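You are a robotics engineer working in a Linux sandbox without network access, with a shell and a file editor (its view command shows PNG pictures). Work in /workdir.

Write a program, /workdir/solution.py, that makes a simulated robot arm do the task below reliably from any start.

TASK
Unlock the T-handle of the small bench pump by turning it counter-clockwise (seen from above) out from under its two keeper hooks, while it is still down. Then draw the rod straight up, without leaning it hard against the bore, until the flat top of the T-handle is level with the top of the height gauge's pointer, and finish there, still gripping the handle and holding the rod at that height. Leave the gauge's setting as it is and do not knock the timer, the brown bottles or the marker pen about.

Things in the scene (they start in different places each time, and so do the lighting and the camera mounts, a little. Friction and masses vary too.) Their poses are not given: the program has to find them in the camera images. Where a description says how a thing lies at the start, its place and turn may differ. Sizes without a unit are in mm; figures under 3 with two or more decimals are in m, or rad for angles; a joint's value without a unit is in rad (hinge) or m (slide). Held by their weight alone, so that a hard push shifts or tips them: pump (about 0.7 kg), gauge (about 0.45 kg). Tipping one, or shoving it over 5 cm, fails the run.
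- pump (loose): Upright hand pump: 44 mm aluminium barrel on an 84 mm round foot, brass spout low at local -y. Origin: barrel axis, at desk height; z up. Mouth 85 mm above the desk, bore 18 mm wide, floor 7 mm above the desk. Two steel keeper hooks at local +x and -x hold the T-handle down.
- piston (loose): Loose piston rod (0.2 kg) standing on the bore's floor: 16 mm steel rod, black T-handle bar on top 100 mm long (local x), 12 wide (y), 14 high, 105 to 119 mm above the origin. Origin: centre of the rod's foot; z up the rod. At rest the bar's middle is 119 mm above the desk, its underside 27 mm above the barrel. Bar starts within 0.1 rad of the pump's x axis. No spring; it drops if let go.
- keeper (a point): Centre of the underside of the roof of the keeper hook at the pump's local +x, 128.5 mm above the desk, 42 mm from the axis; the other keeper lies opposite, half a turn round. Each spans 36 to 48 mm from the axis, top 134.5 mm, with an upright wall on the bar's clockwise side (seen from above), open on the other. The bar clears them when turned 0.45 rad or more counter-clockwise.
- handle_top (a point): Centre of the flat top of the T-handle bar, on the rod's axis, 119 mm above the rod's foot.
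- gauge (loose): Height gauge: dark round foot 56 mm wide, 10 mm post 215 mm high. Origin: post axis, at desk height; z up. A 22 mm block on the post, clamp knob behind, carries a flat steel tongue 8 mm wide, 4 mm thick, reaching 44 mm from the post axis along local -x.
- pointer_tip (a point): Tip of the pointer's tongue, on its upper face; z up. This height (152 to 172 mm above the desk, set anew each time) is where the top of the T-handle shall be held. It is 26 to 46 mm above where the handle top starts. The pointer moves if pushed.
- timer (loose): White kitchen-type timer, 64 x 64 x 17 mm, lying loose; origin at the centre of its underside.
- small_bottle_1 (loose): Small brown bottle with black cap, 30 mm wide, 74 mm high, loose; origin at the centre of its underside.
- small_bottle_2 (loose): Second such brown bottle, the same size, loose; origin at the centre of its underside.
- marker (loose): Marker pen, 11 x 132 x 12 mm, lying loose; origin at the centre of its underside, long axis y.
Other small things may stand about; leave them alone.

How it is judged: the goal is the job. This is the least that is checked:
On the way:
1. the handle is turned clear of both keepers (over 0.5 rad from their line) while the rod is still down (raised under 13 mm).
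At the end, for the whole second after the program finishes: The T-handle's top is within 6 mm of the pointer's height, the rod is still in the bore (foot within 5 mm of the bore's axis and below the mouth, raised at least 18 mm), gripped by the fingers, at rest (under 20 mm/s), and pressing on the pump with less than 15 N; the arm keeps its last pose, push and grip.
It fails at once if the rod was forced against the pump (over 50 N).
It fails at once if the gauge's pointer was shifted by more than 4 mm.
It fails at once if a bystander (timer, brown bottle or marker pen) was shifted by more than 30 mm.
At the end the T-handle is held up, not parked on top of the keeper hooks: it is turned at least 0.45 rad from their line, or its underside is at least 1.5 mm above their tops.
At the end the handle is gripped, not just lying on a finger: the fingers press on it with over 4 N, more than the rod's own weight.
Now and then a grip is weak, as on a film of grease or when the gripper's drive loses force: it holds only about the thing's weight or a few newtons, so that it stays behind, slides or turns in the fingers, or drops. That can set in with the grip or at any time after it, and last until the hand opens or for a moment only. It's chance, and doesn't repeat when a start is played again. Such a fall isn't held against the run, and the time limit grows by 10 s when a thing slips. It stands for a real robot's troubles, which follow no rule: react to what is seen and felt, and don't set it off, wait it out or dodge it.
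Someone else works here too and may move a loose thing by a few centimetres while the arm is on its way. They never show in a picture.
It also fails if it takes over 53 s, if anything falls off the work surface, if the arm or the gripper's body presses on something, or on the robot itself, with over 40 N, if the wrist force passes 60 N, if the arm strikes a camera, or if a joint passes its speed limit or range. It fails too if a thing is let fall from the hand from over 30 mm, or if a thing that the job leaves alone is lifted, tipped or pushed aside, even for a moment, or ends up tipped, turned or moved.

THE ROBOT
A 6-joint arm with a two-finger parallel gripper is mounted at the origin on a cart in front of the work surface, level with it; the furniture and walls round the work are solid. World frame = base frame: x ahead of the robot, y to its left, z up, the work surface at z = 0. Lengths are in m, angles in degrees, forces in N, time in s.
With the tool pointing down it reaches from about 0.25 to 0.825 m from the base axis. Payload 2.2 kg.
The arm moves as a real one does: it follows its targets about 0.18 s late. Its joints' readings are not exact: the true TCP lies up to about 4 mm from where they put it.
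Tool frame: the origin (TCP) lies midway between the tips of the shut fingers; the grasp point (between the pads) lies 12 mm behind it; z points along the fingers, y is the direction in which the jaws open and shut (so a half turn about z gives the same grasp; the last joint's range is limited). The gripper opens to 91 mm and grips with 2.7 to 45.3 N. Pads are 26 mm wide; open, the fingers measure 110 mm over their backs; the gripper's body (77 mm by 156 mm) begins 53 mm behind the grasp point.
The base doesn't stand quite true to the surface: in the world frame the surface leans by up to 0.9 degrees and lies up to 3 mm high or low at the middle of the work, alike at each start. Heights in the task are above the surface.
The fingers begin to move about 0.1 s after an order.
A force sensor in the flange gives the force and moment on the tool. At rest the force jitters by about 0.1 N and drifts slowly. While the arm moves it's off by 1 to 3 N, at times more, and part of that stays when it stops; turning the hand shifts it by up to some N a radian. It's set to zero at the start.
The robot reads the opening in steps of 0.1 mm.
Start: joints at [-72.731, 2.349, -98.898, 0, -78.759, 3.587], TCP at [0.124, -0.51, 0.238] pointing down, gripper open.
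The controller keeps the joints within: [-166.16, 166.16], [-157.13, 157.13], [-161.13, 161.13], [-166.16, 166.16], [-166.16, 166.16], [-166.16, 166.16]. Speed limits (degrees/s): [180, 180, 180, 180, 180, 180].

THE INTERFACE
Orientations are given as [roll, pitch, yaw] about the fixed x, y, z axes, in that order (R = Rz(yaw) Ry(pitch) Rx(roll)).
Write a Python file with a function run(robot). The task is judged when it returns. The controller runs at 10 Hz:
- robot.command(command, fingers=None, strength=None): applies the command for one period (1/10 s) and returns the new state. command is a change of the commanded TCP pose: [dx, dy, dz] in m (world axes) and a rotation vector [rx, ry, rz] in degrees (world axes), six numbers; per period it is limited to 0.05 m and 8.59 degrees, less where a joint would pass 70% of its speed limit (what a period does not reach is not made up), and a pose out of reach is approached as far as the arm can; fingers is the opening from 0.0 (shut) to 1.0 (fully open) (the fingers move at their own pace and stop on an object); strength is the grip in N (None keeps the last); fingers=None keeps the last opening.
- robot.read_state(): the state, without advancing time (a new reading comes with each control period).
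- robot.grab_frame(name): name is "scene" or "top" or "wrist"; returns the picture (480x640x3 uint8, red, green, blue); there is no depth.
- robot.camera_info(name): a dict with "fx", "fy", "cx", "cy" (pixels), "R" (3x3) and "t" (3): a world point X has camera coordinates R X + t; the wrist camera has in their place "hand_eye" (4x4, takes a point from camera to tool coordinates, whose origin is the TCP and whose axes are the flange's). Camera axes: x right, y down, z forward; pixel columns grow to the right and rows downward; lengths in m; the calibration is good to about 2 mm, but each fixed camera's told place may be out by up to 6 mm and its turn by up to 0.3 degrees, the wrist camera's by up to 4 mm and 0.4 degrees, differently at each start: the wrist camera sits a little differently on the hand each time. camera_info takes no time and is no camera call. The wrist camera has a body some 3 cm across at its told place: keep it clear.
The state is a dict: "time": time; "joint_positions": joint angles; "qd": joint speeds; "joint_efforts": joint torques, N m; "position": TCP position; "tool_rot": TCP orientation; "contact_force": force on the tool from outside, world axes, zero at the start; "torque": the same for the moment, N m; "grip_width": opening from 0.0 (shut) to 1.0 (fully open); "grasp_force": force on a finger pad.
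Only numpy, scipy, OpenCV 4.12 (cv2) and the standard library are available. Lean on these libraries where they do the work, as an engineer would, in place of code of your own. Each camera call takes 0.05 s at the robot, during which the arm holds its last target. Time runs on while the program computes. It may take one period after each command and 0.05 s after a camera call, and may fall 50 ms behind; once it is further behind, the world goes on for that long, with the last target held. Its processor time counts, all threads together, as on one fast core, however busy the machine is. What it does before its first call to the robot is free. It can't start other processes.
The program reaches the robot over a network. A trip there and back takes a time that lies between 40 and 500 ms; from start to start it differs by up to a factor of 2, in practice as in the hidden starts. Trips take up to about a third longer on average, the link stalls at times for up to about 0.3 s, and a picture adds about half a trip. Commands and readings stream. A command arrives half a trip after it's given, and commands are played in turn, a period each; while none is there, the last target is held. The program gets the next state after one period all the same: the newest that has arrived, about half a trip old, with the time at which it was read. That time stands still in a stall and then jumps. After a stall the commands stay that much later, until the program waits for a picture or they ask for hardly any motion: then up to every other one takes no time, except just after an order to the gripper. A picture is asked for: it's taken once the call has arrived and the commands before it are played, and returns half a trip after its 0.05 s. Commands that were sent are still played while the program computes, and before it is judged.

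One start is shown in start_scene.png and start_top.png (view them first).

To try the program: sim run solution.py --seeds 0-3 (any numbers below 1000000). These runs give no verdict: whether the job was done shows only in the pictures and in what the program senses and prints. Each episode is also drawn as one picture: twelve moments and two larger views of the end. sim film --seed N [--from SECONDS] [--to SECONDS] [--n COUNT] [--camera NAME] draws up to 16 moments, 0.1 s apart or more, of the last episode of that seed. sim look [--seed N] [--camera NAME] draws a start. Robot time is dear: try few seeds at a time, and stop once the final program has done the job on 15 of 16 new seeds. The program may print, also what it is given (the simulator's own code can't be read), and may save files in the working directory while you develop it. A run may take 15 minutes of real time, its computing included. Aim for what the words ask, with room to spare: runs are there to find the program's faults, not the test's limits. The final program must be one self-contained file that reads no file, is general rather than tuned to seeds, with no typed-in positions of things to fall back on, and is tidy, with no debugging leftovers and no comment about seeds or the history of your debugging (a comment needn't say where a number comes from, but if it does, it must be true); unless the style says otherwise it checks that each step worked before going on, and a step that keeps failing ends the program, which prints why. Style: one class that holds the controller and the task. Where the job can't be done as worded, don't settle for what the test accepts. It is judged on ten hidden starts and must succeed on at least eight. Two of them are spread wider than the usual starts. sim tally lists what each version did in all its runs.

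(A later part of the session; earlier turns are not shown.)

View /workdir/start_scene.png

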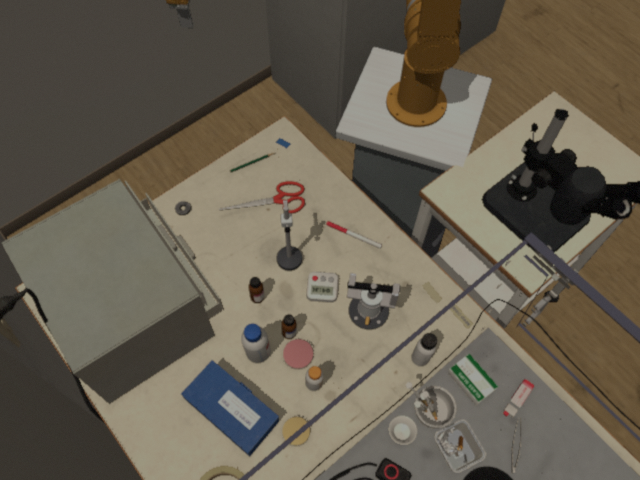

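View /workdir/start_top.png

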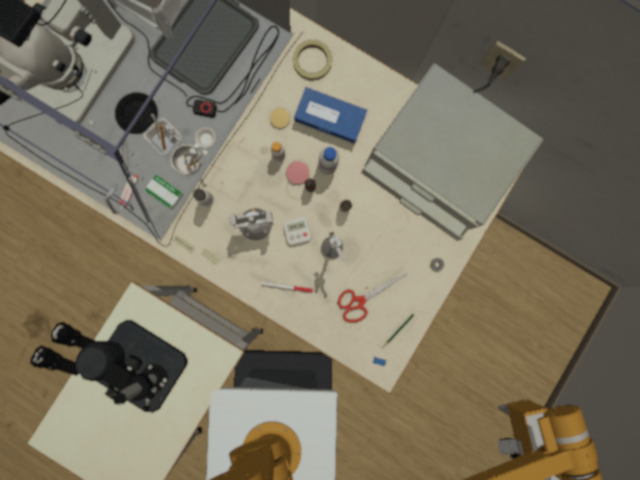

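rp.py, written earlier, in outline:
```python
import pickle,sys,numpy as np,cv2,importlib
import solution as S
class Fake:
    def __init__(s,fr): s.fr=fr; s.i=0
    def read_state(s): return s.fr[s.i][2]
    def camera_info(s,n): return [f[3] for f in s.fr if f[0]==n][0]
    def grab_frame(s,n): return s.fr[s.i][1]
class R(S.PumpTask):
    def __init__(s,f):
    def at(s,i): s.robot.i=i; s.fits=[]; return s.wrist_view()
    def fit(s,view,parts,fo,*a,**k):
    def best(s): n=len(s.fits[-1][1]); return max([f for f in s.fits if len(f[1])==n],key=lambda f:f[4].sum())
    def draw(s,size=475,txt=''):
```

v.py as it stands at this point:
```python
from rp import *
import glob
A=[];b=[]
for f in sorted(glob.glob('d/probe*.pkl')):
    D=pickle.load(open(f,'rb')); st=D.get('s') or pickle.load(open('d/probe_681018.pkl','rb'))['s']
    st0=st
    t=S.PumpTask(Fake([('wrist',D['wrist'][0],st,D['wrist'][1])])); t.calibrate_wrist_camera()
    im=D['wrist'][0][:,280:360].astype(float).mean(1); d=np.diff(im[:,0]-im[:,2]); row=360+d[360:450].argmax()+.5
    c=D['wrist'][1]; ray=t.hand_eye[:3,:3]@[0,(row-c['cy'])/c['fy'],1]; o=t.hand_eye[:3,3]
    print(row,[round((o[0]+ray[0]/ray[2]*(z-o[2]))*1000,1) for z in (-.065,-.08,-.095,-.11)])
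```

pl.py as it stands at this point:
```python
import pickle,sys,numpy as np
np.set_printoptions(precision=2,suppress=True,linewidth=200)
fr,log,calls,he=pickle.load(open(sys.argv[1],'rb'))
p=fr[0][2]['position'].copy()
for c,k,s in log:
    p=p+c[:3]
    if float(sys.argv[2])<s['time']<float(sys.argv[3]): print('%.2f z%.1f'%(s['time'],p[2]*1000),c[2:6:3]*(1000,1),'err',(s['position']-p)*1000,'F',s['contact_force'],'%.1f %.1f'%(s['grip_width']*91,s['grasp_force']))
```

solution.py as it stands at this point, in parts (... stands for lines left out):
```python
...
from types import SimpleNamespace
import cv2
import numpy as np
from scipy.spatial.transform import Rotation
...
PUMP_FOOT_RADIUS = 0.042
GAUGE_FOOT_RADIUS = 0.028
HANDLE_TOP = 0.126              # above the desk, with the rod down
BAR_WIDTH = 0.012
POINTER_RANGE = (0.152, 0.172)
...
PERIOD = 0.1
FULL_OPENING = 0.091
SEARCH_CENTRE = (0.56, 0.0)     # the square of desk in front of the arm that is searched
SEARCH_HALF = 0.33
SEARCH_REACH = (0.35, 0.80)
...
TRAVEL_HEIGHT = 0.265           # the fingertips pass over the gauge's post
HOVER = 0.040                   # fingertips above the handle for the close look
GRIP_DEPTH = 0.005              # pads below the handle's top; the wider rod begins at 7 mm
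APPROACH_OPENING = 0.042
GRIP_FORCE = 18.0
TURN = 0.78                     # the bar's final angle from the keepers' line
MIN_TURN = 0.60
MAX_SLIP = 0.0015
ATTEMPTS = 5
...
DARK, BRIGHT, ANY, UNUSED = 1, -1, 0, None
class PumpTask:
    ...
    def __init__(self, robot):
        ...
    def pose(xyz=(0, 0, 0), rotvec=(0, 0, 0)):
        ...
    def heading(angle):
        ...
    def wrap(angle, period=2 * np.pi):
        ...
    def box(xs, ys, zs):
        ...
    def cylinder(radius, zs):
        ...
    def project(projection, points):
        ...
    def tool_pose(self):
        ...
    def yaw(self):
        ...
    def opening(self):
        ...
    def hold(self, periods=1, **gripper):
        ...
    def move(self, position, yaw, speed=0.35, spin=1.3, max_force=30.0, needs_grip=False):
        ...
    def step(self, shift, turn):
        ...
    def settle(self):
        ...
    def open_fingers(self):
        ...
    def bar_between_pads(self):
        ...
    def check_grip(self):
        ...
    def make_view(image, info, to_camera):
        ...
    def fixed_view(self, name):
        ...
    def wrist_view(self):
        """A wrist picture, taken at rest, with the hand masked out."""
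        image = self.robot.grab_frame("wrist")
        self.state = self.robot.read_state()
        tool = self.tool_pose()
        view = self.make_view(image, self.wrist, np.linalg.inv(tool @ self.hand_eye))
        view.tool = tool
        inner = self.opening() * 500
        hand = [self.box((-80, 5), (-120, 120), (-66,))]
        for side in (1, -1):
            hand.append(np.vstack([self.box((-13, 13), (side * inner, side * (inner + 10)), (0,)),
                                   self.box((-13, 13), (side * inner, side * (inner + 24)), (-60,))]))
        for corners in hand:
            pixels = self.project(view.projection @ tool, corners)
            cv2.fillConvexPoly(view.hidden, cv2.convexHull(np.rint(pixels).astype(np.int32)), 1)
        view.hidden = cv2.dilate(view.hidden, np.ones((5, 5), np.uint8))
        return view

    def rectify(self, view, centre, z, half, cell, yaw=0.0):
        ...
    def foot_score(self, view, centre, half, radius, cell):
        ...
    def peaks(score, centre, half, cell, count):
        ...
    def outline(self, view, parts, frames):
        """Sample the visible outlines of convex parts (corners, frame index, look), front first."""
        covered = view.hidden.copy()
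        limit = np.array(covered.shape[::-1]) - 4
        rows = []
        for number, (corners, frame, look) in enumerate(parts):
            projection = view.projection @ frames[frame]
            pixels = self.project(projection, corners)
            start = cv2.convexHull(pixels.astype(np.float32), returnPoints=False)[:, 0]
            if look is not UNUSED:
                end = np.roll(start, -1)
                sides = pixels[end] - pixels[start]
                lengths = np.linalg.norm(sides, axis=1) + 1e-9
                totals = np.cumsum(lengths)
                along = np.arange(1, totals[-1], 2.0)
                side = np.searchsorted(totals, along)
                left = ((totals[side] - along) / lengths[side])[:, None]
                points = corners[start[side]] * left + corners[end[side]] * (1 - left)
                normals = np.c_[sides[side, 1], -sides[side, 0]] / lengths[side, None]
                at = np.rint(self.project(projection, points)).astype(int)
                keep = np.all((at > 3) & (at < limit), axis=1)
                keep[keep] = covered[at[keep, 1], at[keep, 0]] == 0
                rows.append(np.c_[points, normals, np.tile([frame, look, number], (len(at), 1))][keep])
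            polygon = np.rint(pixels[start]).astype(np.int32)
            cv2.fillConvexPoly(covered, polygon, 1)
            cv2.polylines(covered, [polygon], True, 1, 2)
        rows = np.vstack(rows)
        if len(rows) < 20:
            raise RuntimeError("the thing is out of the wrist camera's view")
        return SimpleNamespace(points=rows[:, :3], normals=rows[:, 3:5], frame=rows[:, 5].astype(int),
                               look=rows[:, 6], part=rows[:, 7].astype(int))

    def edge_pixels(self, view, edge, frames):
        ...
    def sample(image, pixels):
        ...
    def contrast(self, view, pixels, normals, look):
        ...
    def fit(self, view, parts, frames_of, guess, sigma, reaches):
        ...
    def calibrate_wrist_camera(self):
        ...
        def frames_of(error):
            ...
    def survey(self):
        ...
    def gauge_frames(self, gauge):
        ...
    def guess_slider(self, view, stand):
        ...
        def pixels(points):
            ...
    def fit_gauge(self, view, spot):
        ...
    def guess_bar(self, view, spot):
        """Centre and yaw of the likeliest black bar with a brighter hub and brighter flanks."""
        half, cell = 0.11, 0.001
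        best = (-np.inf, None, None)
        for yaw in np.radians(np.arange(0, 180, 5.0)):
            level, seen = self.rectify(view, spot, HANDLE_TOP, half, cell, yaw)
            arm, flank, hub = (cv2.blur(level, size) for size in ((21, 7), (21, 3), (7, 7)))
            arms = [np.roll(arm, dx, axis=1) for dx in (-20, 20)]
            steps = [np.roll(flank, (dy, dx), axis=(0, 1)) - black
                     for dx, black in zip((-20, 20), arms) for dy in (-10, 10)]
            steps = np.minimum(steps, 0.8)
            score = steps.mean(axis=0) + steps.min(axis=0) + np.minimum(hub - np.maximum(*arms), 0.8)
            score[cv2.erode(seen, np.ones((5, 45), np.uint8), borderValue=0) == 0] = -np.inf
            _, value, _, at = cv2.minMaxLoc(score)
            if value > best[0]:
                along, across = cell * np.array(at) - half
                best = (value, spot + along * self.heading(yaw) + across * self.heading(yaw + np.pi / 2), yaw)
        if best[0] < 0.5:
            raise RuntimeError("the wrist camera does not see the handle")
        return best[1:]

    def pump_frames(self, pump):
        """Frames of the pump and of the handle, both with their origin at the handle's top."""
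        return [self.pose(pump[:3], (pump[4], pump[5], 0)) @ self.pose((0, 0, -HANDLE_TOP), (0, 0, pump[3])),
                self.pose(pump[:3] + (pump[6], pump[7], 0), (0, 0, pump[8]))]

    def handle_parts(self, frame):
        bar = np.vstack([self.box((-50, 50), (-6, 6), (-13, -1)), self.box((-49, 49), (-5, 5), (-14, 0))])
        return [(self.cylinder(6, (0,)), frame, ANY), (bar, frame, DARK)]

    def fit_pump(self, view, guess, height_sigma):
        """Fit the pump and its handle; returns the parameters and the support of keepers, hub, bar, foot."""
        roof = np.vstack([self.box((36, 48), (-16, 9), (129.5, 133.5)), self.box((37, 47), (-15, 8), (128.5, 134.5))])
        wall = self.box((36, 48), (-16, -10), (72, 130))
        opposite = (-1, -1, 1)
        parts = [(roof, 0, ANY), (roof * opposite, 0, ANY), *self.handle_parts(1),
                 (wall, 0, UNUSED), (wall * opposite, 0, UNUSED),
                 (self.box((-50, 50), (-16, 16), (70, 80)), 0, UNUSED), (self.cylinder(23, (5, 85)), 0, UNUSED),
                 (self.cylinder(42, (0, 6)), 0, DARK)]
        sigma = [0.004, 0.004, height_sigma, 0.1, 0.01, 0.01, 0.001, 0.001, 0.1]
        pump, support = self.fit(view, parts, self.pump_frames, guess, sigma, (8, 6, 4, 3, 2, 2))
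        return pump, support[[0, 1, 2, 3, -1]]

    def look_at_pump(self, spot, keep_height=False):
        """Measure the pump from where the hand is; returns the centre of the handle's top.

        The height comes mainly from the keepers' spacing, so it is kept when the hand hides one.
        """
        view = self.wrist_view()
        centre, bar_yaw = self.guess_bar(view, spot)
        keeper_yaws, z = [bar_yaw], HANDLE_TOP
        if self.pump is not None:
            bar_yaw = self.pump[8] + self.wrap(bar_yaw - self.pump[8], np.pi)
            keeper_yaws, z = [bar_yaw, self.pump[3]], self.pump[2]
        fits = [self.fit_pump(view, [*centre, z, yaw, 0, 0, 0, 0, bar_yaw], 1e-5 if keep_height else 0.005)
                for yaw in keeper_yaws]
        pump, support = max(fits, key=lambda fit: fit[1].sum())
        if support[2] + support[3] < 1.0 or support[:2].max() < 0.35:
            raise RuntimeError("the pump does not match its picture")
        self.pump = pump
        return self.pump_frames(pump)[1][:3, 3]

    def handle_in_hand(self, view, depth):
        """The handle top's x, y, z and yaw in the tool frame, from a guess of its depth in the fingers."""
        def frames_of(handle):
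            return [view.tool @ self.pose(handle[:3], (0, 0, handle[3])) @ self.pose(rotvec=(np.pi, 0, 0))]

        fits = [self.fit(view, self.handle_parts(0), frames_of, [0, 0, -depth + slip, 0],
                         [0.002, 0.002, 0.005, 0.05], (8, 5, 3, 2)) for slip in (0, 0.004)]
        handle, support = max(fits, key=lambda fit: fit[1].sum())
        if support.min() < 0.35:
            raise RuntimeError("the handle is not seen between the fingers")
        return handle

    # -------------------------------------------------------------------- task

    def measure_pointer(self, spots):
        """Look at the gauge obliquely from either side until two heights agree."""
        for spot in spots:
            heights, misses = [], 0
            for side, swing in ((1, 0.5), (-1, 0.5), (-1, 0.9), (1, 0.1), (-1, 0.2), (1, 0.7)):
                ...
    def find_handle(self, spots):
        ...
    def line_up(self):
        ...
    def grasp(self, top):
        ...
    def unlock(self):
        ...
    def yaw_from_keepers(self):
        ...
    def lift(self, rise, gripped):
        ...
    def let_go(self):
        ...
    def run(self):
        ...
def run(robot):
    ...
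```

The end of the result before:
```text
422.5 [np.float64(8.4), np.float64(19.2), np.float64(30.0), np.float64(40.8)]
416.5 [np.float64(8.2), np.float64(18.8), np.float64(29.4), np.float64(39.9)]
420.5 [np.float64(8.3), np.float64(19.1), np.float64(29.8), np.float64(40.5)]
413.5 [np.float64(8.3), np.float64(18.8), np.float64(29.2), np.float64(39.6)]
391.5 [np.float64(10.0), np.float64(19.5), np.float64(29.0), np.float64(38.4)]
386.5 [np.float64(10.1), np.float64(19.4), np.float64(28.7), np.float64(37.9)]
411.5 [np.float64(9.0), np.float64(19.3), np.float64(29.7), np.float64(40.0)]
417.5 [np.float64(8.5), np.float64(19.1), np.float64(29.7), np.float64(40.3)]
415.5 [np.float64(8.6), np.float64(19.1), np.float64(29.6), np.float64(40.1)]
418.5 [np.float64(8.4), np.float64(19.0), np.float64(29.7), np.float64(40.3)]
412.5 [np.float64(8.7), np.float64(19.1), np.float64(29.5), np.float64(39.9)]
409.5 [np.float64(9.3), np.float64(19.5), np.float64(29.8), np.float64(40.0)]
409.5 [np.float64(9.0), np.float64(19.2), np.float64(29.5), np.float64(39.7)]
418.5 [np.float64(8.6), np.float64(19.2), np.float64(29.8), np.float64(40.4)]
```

```bash
cd /workdir; cat > edl.py <<'E'
s=open('solution.py').read()
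def rep(a,b):
    global s
    assert s.count(a)==1,a
    s=s.replace(a,b)
def between(a,b,new):
    global s
    i=s.index(a);j=s.index(b,i);s=s[:i]+new+s[j:]
def save(): open('solution.py','w').write(s)
E
cat > ed.py <<'E'
from edl import *
rep("self.box((-80, 5), (-120, 120), (-66,))]","self.box((-40, 27), (-120, 120), (-90,))]")
rep("(inner + 24)), (-60,))]))\n","(inner + 24)), (-60,))]))\n            hand.append(self.box((-30, 13), (side * inner, side * 120), (-58,)))\n")
between("            arm, flank, hub =","            score[cv2.erode",'''            arm, flank, patch = (cv2.blur(level, size) for size in ((21, 7), (21, 3), (3, 5)))
            flanks = np.minimum([np.roll(flank, (dy, dx), axis=(0, 1)) - np.roll(arm, dx, axis=1)
                                 for dx in (-20, 20) for dy in (-10, 10)], 0.8)
            hub = np.minimum([np.roll(patch, 4 * side, axis=1) - np.roll(patch, 8 * side, axis=1)
                              for side in (1, -1)], 0.8)
            score = flanks.mean(axis=0) + flanks.min(axis=0) + hub.mean(axis=0) + hub.min(axis=0)
''')
between("    def handle_parts","    def look_at_pump",'''    def fit_pump(self, view, guess, height_sigma):
        """Fit the handle and the foot, then the keepers too.

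        Returns the parameters and the support of the two keepers, the hub, the bar and the foot.
        """
        roof = np.vstack([self.box((36, 48), (-16, 9), (130, 133)), self.box((37, 47), (-15, 8), (128.5, 134.5))])
        bar = np.vstack([self.box((-50, 50), (-6, 6), (-12, -2)), self.box((-49, 49), (-5, 5), (-14, 0))])
        wall = self.box((36, 48), (-16, -10), (72, 130))
        opposite = (-1, -1, 1)
        below = [(self.cylinder(6, (0,)), 1, BRIGHT), (bar, 1, DARK),
                 (wall, 0, UNUSED), (wall * opposite, 0, UNUSED),
                 (self.box((-50, 50), (-16, 16), (70, 80)), 0, UNUSED), (self.cylinder(23, (5, 85)), 0, UNUSED),
                 (self.cylinder(42, (0, 6)), 0, DARK)]
        pump = guess
        for look, z_sigma, reaches in ((UNUSED, 1e-5, (6, 4, 2)), (BRIGHT, height_sigma, (5, 4, 3, 2, 2))):
            parts = [(roof, 0, look), (roof * opposite, 0, look), *below]
            sigma = [0.002, 0.002, z_sigma, 0.08, 0.008, 0.008, 0.0007, 0.0007, 0.08]
            pump, support = self.fit(view, parts, self.pump_frames, pump, sigma, reaches)
        return pump, support[[0, 1, 2, 3, -1]]

''')
between("    def handle_in_hand","    # -------------------------------------------------------------------- task",'''    def depth_in_hand(self, view):
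        """How far the handle's top lies behind the fingertips, from its hub seen between the pads."""
        def frames_of(hub):
            return [view.tool @ self.pose((0, hub[0], -hub[1]))]

        fits = [self.fit(view, [(self.cylinder(6, (0,)), 0, BRIGHT)], frames_of, [0, depth],
                         [0.001, 0.005], (6, 4, 2)) for depth in (0.0, 0.004, 0.008)]
        hub, support = max(fits, key=lambda fit: fit[1].sum())
        if support[0] < 0.6:
            raise RuntimeError("the handle is not seen between the fingers")
        return hub[1]

''')
rep("if len(rows) < 20:","if len(rows) < 10:")
save()
E
python3 ed.py
cat > v.py <<'E'
from rp import *
import glob
A=[];B=[]
for f in sorted(glob.glob('d/run*.pkl')):
    r=R(f); n=0; print(f); r.pump=None
    for c in r.calls:
        if c[0]=='pump' and n<7:
            n+=1
            r.at(c[1]); r.pump=c[3]
            if r.pump is not None: r.pump[2]=z
            try: t=r.look_at_pump(c[2],False)*1000
            except RuntimeError as e: t=e
            if n<3: z=r.pump[2]
            print(' ',c[1],'%.0f'%(r.state['position'][2]*1000),t,np.degrees(r.pump[[3,8,4,5]]),r.pump[6:8]*1000,r.best()[4][[0,1,2,3,-1]])
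            if n==2: A.append(r.draw(630,txt=str(t)))
    print('  hand',np.array([r.depth_in_hand(r.at(c[1]))*1000 for c in r.calls if c[0]=='hand']))
sheet(A,3)
E
python3 v.py
```

View /workdir/m.png

```text
d/run_562514.pkl
  5 266 [545.76  46.09 125.37] [64.9  63.62 -0.17 -0.34] [-0.25  0.66] [0.47 0.28 0.97 0.97 0.95]
  6 167 [546.35  46.75 126.27] [62.32 63.29 -0.26 -0.1 ] [-0.13  0.56] [0.35 0.49 0.86 0.83 0.98]
  7 122 [547.07  47.92 124.36] [63.61 63.47 -0.29 -0.22] [0.68 1.42] [0.   0.55 0.73 0.86 0.93]
  8 167 [546.4   46.77 126.25] [62.19 63.46 -0.21 -0.18] [-0.01  0.65] [0.34 0.46 0.86 0.88 0.97]
  9 123 [547.05  47.72 124.45] [63.63 63.46 -0.32 -0.19] [0.62 1.31] [0.   0.48 0.76 0.82 0.94]
  10 168 [546.32  46.7  126.53] [63.23 63.4  -0.34 -0.42] [0.5  0.29] [0.35 0.42 0.8  0.89 0.97]
  11 123 [547.04  47.72 124.53] [59.94 63.46 -0.29 -0.13] [0.45 1.34] [0.   0.45 0.76 0.83 0.96]
  hand [5.08 4.96 5.14 5.07]
d/run_616984.pkl
  5 266 [536.66 161.91 122.69] [58.63 61.7  -0.26 -0.78] [0.44 0.28] [0.42 0.44 0.75 0.88 0.99]
  6 167 [536.67 159.35 123.9 ] [58.07 61.8  -0.21 -0.39] [-0.44 -0.54] [0.75 0.   0.81 0.88 0.99]
  7 117 the pump does not match its picture [57.87 61.72 -0.3  -0.4 ] [ 0.04 -0.13] [0.62 0.   0.15 0.29 0.98]
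  8 165 [537.17 158.96 123.8 ] [57.69 61.75 -0.29 -0.52] [ 0.16 -0.74] [0.7  0.   0.83 0.88 1.  ]
  9 117 [537.06 159.05 124.4 ] [58.42 61.82 -0.16 -0.34] [-0.34 -0.62] [0.62 0.   0.72 0.84 0.96]
  10 165 [537.27 159.19 124.24] [57.87 61.85 -0.28 -0.48] [ 0.17 -0.58] [0.65 0.   0.81 0.88 0.99]
  11 117 the pump does not match its picture [57.85 61.77 -0.28 -0.4 ] [ 0.41 -0.05] [0.66 0.   0.78 0.12 0.96]
  hand []
d/run_645315.pkl
  5 266 [668.61  77.88 126.52] [60.82 62.94 -0.75 -0.09] [-0.42 -0.7 ] [0.35 0.41 0.84 0.96 1.  ]
  6 169 [669.51  78.84 124.8 ] [61.55 62.85 -0.18 -0.11] [-0.15  0.83] [0.11 0.69 0.76 0.84 1.  ]
  7 120 [669.64  79.13 125.13] [61.55 62.89 -0.25 -0.05] [-0.13  1.02] [0.   0.62 0.85 0.82 1.  ]
  9 166 [671.3   79.72 124.71] [ 61.5  106.75  -0.37  -0.5 ] [0.17 0.96] [0.3  0.43 0.8  0.88 0.98]
  10 120 [671.23  80.02 124.85] [ 61.14 106.73  -0.32  -0.56] [0.19 1.49] [0.   0.49 0.85 0.86 0.94]
  13 165 [672.44  80.18 124.62] [ 64.06 106.74  -0.41  -0.53] [0.24 0.55] [0.26 0.43 0.8  0.87 0.97]
  14 120 [672.31  80.47 124.94] [ 63.57 106.69  -0.31  -0.47] [0.05 0.97] [0.   0.47 0.83 0.87 0.93]
  hand [5.19 4.95 4.18 4.77 4.72]
d/run_653358.pkl
  5 265 [ 452.92 -100.77  124.93] [75.17 76.84 -0.44 -0.53] [0.23 0.05] [0.43 0.41 0.8  0.95 0.99]
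  6 167 [453.67 -99.32 124.25] [75.53 76.9  -0.41 -0.12] [-0.24  0.94] [0.14 0.49 0.93 0.86 1.  ]
  7 121 [453.91 -98.82 124.14] [75.61 76.92 -0.51 -0.09] [-0.16  1.27] [0.   0.59 0.81 0.83 1.  ]
  8 166 [454.08 -99.31 123.94] [75.54 77.01 -0.33 -0.14] [0.14 1.11] [0.17 0.55 0.88 0.85 1.  ]
  9 122 [454.13 -99.09 124.4 ] [75.37 77.01 -0.46 -0.05] [0.01 1.15] [0.   0.58 0.81 0.83 1.  ]
  12 167 [453.74 -99.25 123.92] [ 74.87 119.93  -0.52  -0.7 ] [-0.3   0.89] [0.19 0.48 0.78 0.87 0.94]
  13 122 [453.21 -98.61 123.78] [ 74.29 119.94  -0.34  -0.62] [-0.72  1.81] [0.   0.5  0.81 0.87 0.91]
  hand [5.2  4.96 4.35 4.31 5.61 5.52]
d/run_681018.pkl
  5 266 [542.45 -70.27 125.29] [122.3  121.63  -0.24  -0.22] [-0.26  0.38] [0.   0.61 0.9  0.93 1.  ]
  6 168 [541.95 -70.07 125.09] [121.23 121.53  -0.55  -0.19] [-0.76  0.38] [0.05 0.5  0.88 0.85 0.99]
  hand [4.07 6.6  7.98]
```

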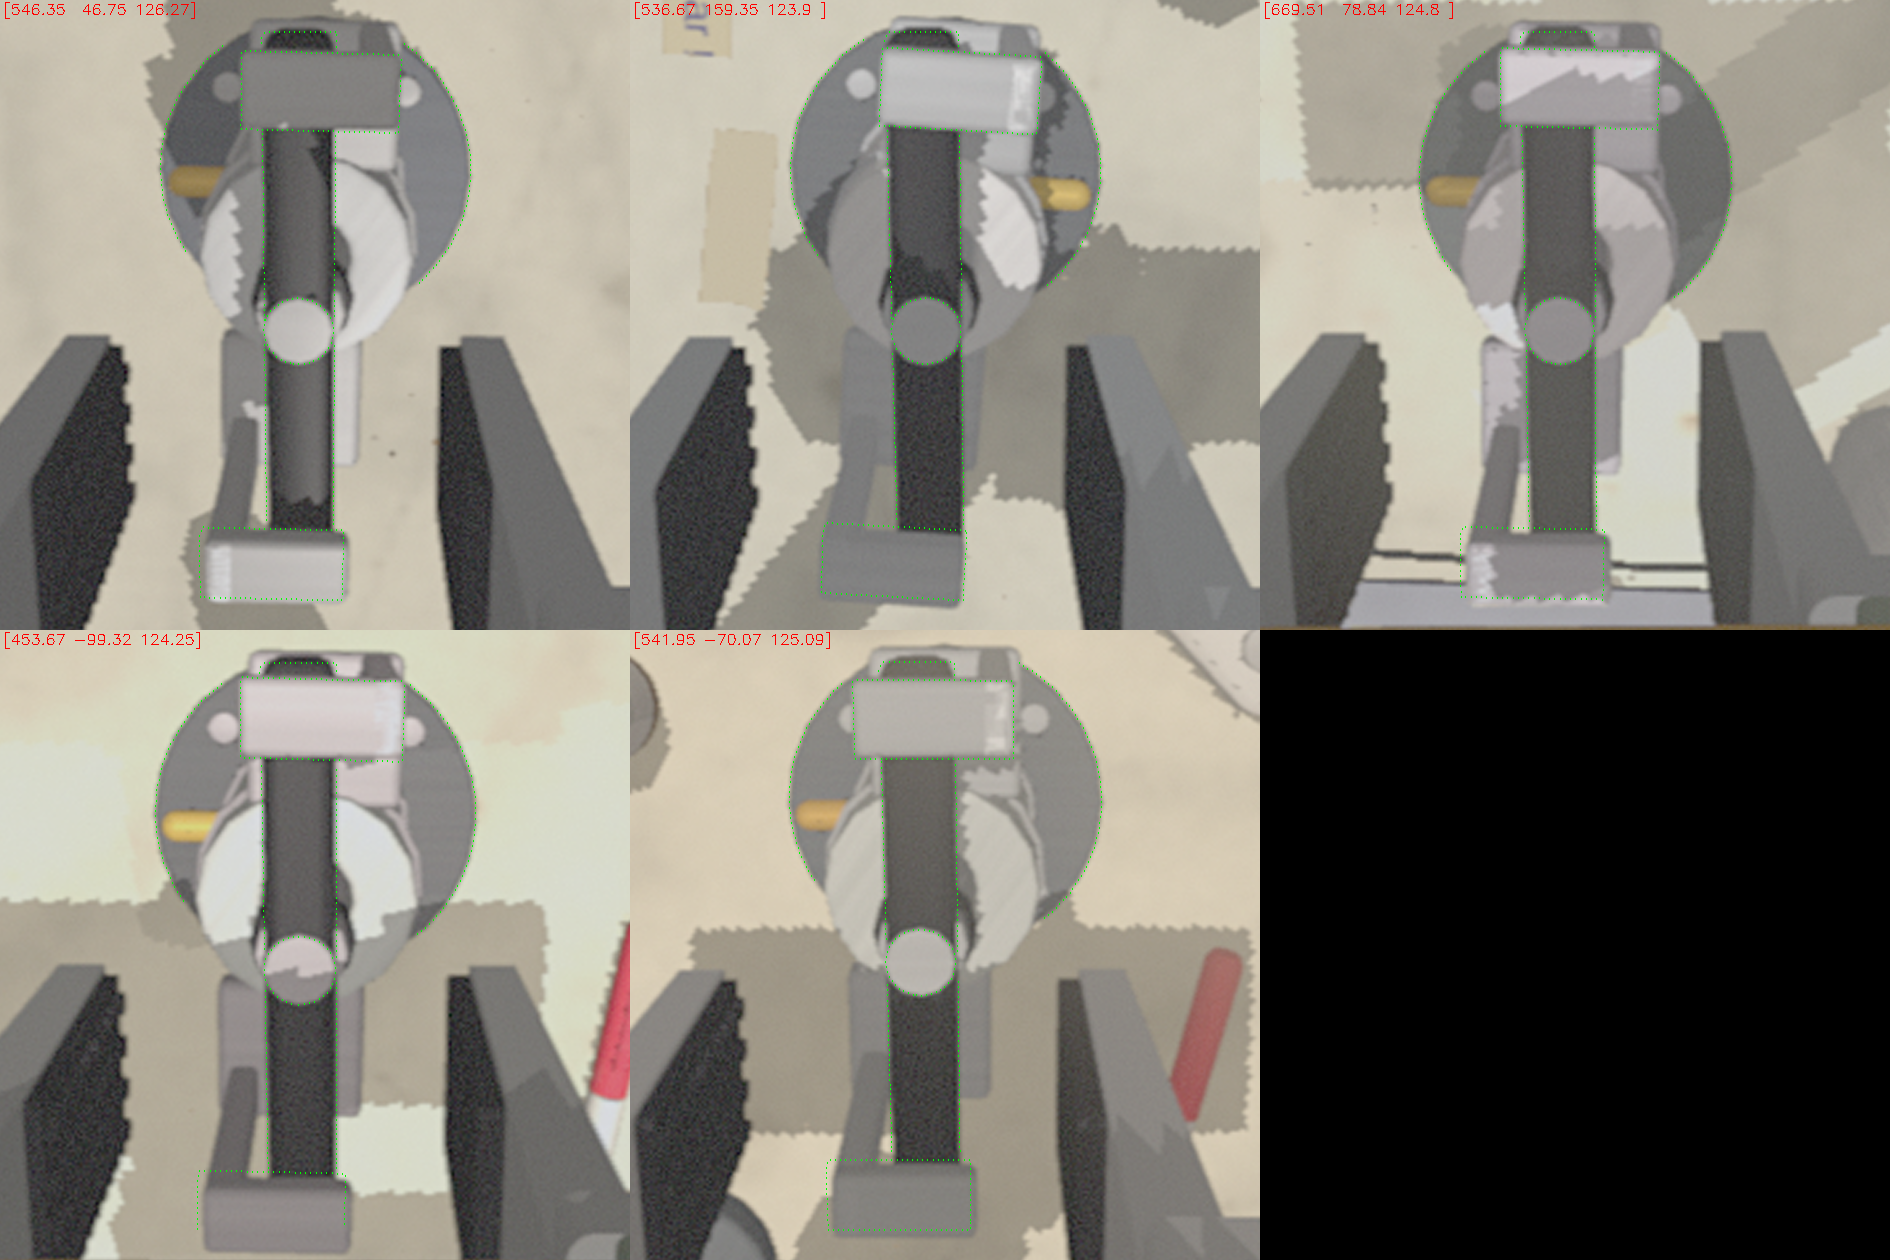

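```bash
cd /workdir; python3 pl.py d/run_562514.pkl 24 31
```

```text
24.03 z122.5 [0. 0.] err [ 0.07 -0.33  0.83] F [-1.4  -1.16  0.74] 42.0 0.0
24.13 z122.5 [0. 0.] err [ 0.07 -0.33  0.82] F [-1.36 -1.32  0.88] 36.8 0.0
24.23 z122.5 [0. 0.] err [ 0.1  -0.5   0.84] F [-0.84 -1.31  0.99] 26.5 0.0
24.33 z122.5 [0. 0.] err [ 0.12 -0.59  0.85] F [-1.11 -1.32  0.79] 15.4 0.0
24.43 z122.5 [0. 0.] err [ 0.12 -0.59  0.85] F [-1.23 -1.34  0.69] 11.6 18.0
24.53 z122.5 [0. 0.] err [ 0.12 -0.58  0.86] F [-1.19 -1.3   0.84] 11.6 18.0
24.63 z122.5 [0. 0.] err [ 0.12 -0.58  0.85] F [-1.28 -1.13  0.75] 11.6 18.0
24.73 z122.5 [0. 0.] err [ 0.12 -0.58  0.85] F [-1.16 -1.46  0.61] 11.6 18.0
24.83 z122.5 [0.   0.33] err [ 0.12 -0.58  0.85] F [-1.01 -1.35  0.75] 11.6 18.0
24.93 z122.5 [0.   0.99] err [ 0.12 -0.58  0.86] F [-1.19 -1.31  0.79] 11.6 18.0
25.03 z122.5 [0.   1.61] err [ 0.12 -0.58  0.85] F [-1.13 -1.44  0.86] 11.6 18.0
25.13 z122.5 [0.   2.19] err [ 0.12 -0.59  0.85] F [-0.75 -1.28  0.71] 11.6 18.0
25.23 z122.5 [0.   2.69] err [ 0.12 -0.58  0.85] F [-0.77 -1.15  0.34] 11.6 18.0
25.33 z122.5 [0.   3.12] err [ 0.12 -0.58  0.86] F [-1.01 -1.52 -0.01] 11.6 18.0
25.43 z122.5 [0.   3.45] err [ 0.12 -0.59  0.85] F [-1.35 -1.07  0.38] 11.6 18.0
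25.53 z122.5 [0.   3.68] err [ 0.12 -0.59  0.85] F [-0.97 -1.48  0.76] 11.6 18.0
25.63 z122.5 [0.  3.8] err [ 0.12 -0.59  0.85] F [-0.65 -1.07  0.44] 11.6 18.0
25.73 z122.5 [0.  3.8] err [ 0.12 -0.59  0.85] F [-1.   -0.62  0.92] 11.6 18.0
25.83 z122.5 [0.   3.68] err [ 0.12 -0.59  0.85] F [-0.71 -1.01  0.47] 11.6 18.0
25.93 z122.5 [0.   3.45] err [ 0.12 -0.59  0.86] F [-0.35 -0.92  0.42] 11.6 18.0
26.03 z122.5 [0.   3.12] err [ 0.12 -0.6   0.86] F [-0.47 -0.72  0.44] 11.6 18.0
26.13 z122.5 [0.   2.69] err [ 0.12 -0.59  0.86] F [-0.57 -0.46  0.5 ] 11.6 18.0
26.23 z122.5 [0.   2.19] err [ 0.12 -0.6   0.86] F [-0.52 -0.87  0.56] 11.6 18.0
26.33 z122.5 [0.   1.61] err [ 0.12 -0.6   0.86] F [-0.72 -0.08  1.02] 11.6 18.0
26.43 z122.5 [0.   0.99] err [ 0.36 -0.56  0.86] F [-0.05 -0.52  0.84] 11.6 18.0
26.53 z122.5 [0.   0.33] err [ 0.36 -0.56  0.86] F [-0.42 -0.96  0.72] 11.6 18.0
26.63 z122.5 [0. 0.] err [ 0.37 -0.56  0.86] F [-0.3  -0.71  0.89] 11.6 18.0
26.73 z122.5 [0. 0.] err [ 0.28 -0.58  0.82] F [-0.2  -0.77  4.43] 11.6 18.0
26.83 z122.5 [0. 0.] err [ 0.28 -0.58  0.82] F [-0.2  -0.42  4.89] 11.6 18.0
26.93 z122.5 [0. 0.] err [ 0.34 -0.57  0.81] F [-0.64 -0.56  4.78] 11.6 18.0
27.03 z122.5 [0. 0.] err [ 0.45 -0.56  0.82] F [-1.19 -0.54  5.06] 11.6 18.0
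27.37 z122.8 [0.29 0.  ] err [ 0.39 -0.58  0.49] F [-0.8  -0.23  8.46] 11.6 18.0
27.47 z123.6 [0.86 0.  ] err [ 0.39 -0.58 -0.37] F [-0.62 -0.66  8.37] 11.6 18.0
27.56 z125.0 [1.4 0. ] err [ 0.39 -0.57 -1.77] F [-0.88 -0.78  8.11] 11.6 18.0
27.67 z126.9 [1.9 0. ] err [ 0.39 -0.58 -3.67] F [-0.41 -0.36  8.27] 11.6 18.0
27.77 z129.3 [2.34 0.  ] err [ 0.39 -0.58 -6.01] F [-0.73 -0.63  8.08] 11.6 18.0
27.87 z132.0 [2.72 0.  ] err [ 0.33 -0.57 -8.68] F [-0.41 -0.45  3.63] 11.6 18.0
27.97 z135.0 [3. 0.] err [ -0.66  -0.71 -11.31] F [ 0.97  0.07 -1.41] 11.6 18.0
28.07 z138.2 [3.2 0. ] err [ -1.7   -0.85 -12.71] F [ 2.45 -0.23 -2.09] 11.6 18.1
28.17 z141.5 [3.3 0. ] err [ -3.43  -1.1  -13.62] F [ 1.36  0.31 -2.75] 11.6 18.0
28.27 z144.8 [3.3 0. ] err [ -3.1   -1.06 -12.63] F [ 0.38 -0.27 -1.96] 11.6 18.0
28.36 z148.0 [3.2 0. ] err [ -2.07  -0.9  -11.43] F [-0.32 -0.35 -1.37] 11.6 18.0
28.47 z151.0 [3. 0.] err [ -1.62  -0.84 -10.08] F [-1.03 -0.38 -2.67] 11.6 18.0
28.57 z153.7 [2.72 0.  ] err [-1.29 -0.79 -9.2 ] F [-1.63 -0.6  -2.56] 11.6 18.0
28.67 z156.1 [2.34 0.  ] err [-0.67 -0.7  -8.18] F [-1.02 -0.67 -2.22] 11.6 18.0
28.77 z158.0 [1.9 0. ] err [-0.35 -0.66 -6.93] F [-1.8  -0.14 -1.9 ] 11.6 18.0
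28.87 z159.4 [1.4 0. ] err [-0.15 -0.63 -5.49] F [-0.8  -0.08 -2.33] 11.6 18.0
28.97 z160.2 [0.86 0.  ] err [-0.03 -0.61 -3.9 ] F [-1.91 -0.28 -2.68] 11.6 18.0
29.06 z160.5 [0.29 0.  ] err [ 0.03 -0.61 -2.35] F [-1.62 -0.6  -2.38] 11.6 18.0
29.16 z160.5 [0. 0.] err [ 0.07 -0.6  -0.84] F [-1.29 -0.65 -2.26] 11.6 18.0
29.27 z160.5 [0. 0.] err [ 0.09 -0.6   0.18] F [-1.91 -0.72 -2.2 ] 11.6 18.0
29.37 z160.5 [0. 0.] err [ 0.09 -0.6   0.6 ] F [-1.86 -0.35 -2.28] 11.6 18.0
29.47 z160.5 [0. 0.] err [ 0.08 -0.6   0.73] F [-1.89 -0.51 -2.07] 11.6 18.0
29.57 z160.5 [0.02 0.  ] err [ 0.08 -0.6   0.75] F [-2.14 -0.29 -2.35] 11.6 18.0
29.67 z160.6 [0.04 0.  ] err [ 0.08 -0.6   0.73] F [-1.9  -0.49 -2.37] 11.6 18.0
29.77 z160.6 [0.04 0.  ] err [ 0.08 -0.6   0.7 ] F [-2.1  -0.4  -2.19] 11.6 18.0
29.87 z160.6 [0.02 0.  ] err [ 0.09 -0.6   0.72] F [-2.16 -0.51 -2.22] 11.6 18.0
29.97 z160.6 [0. 0.] err [ 0.09 -0.6   0.76] F [-2.24 -0.61 -2.04] 11.6 18.0
30.07 z160.6 [0. 0.] err [ 0.1 -0.6  0.8] F [-1.93 -0.45 -2.47] 11.6 18.0
30.17 z160.6 [0. 0.] err [ 0.1  -0.59  0.82] F [-2.2  -0.46 -2.02] 11.6 18.0
30.27 z160.6 [0. 0.] err [ 0.1  -0.59  0.83] F [-2.19 -0.44 -2.23] 11.6 18.0
30.62 z160.6 [0. 0.] err [ 0.1  -0.59  0.83] F [-2.21 -0.49 -2.34] 11.6 18.0
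30.72 z159.9 [-0.74  0.  ] err [ 0.1  -0.59  1.57] F [-2.2  -0.71 -2.22] 11.6 18.0
30.82 z157.7 [-2.14  0.  ] err [ 0.1  -0.59  3.71] F [-1.97 -0.56 -2.08] 11.6 18.0
30.91 z154.4 [-3.34  0.  ] err [ 0.1  -0.6   7.04] F [-2.09 -0.65 -2.29] 11.6 18.0
```

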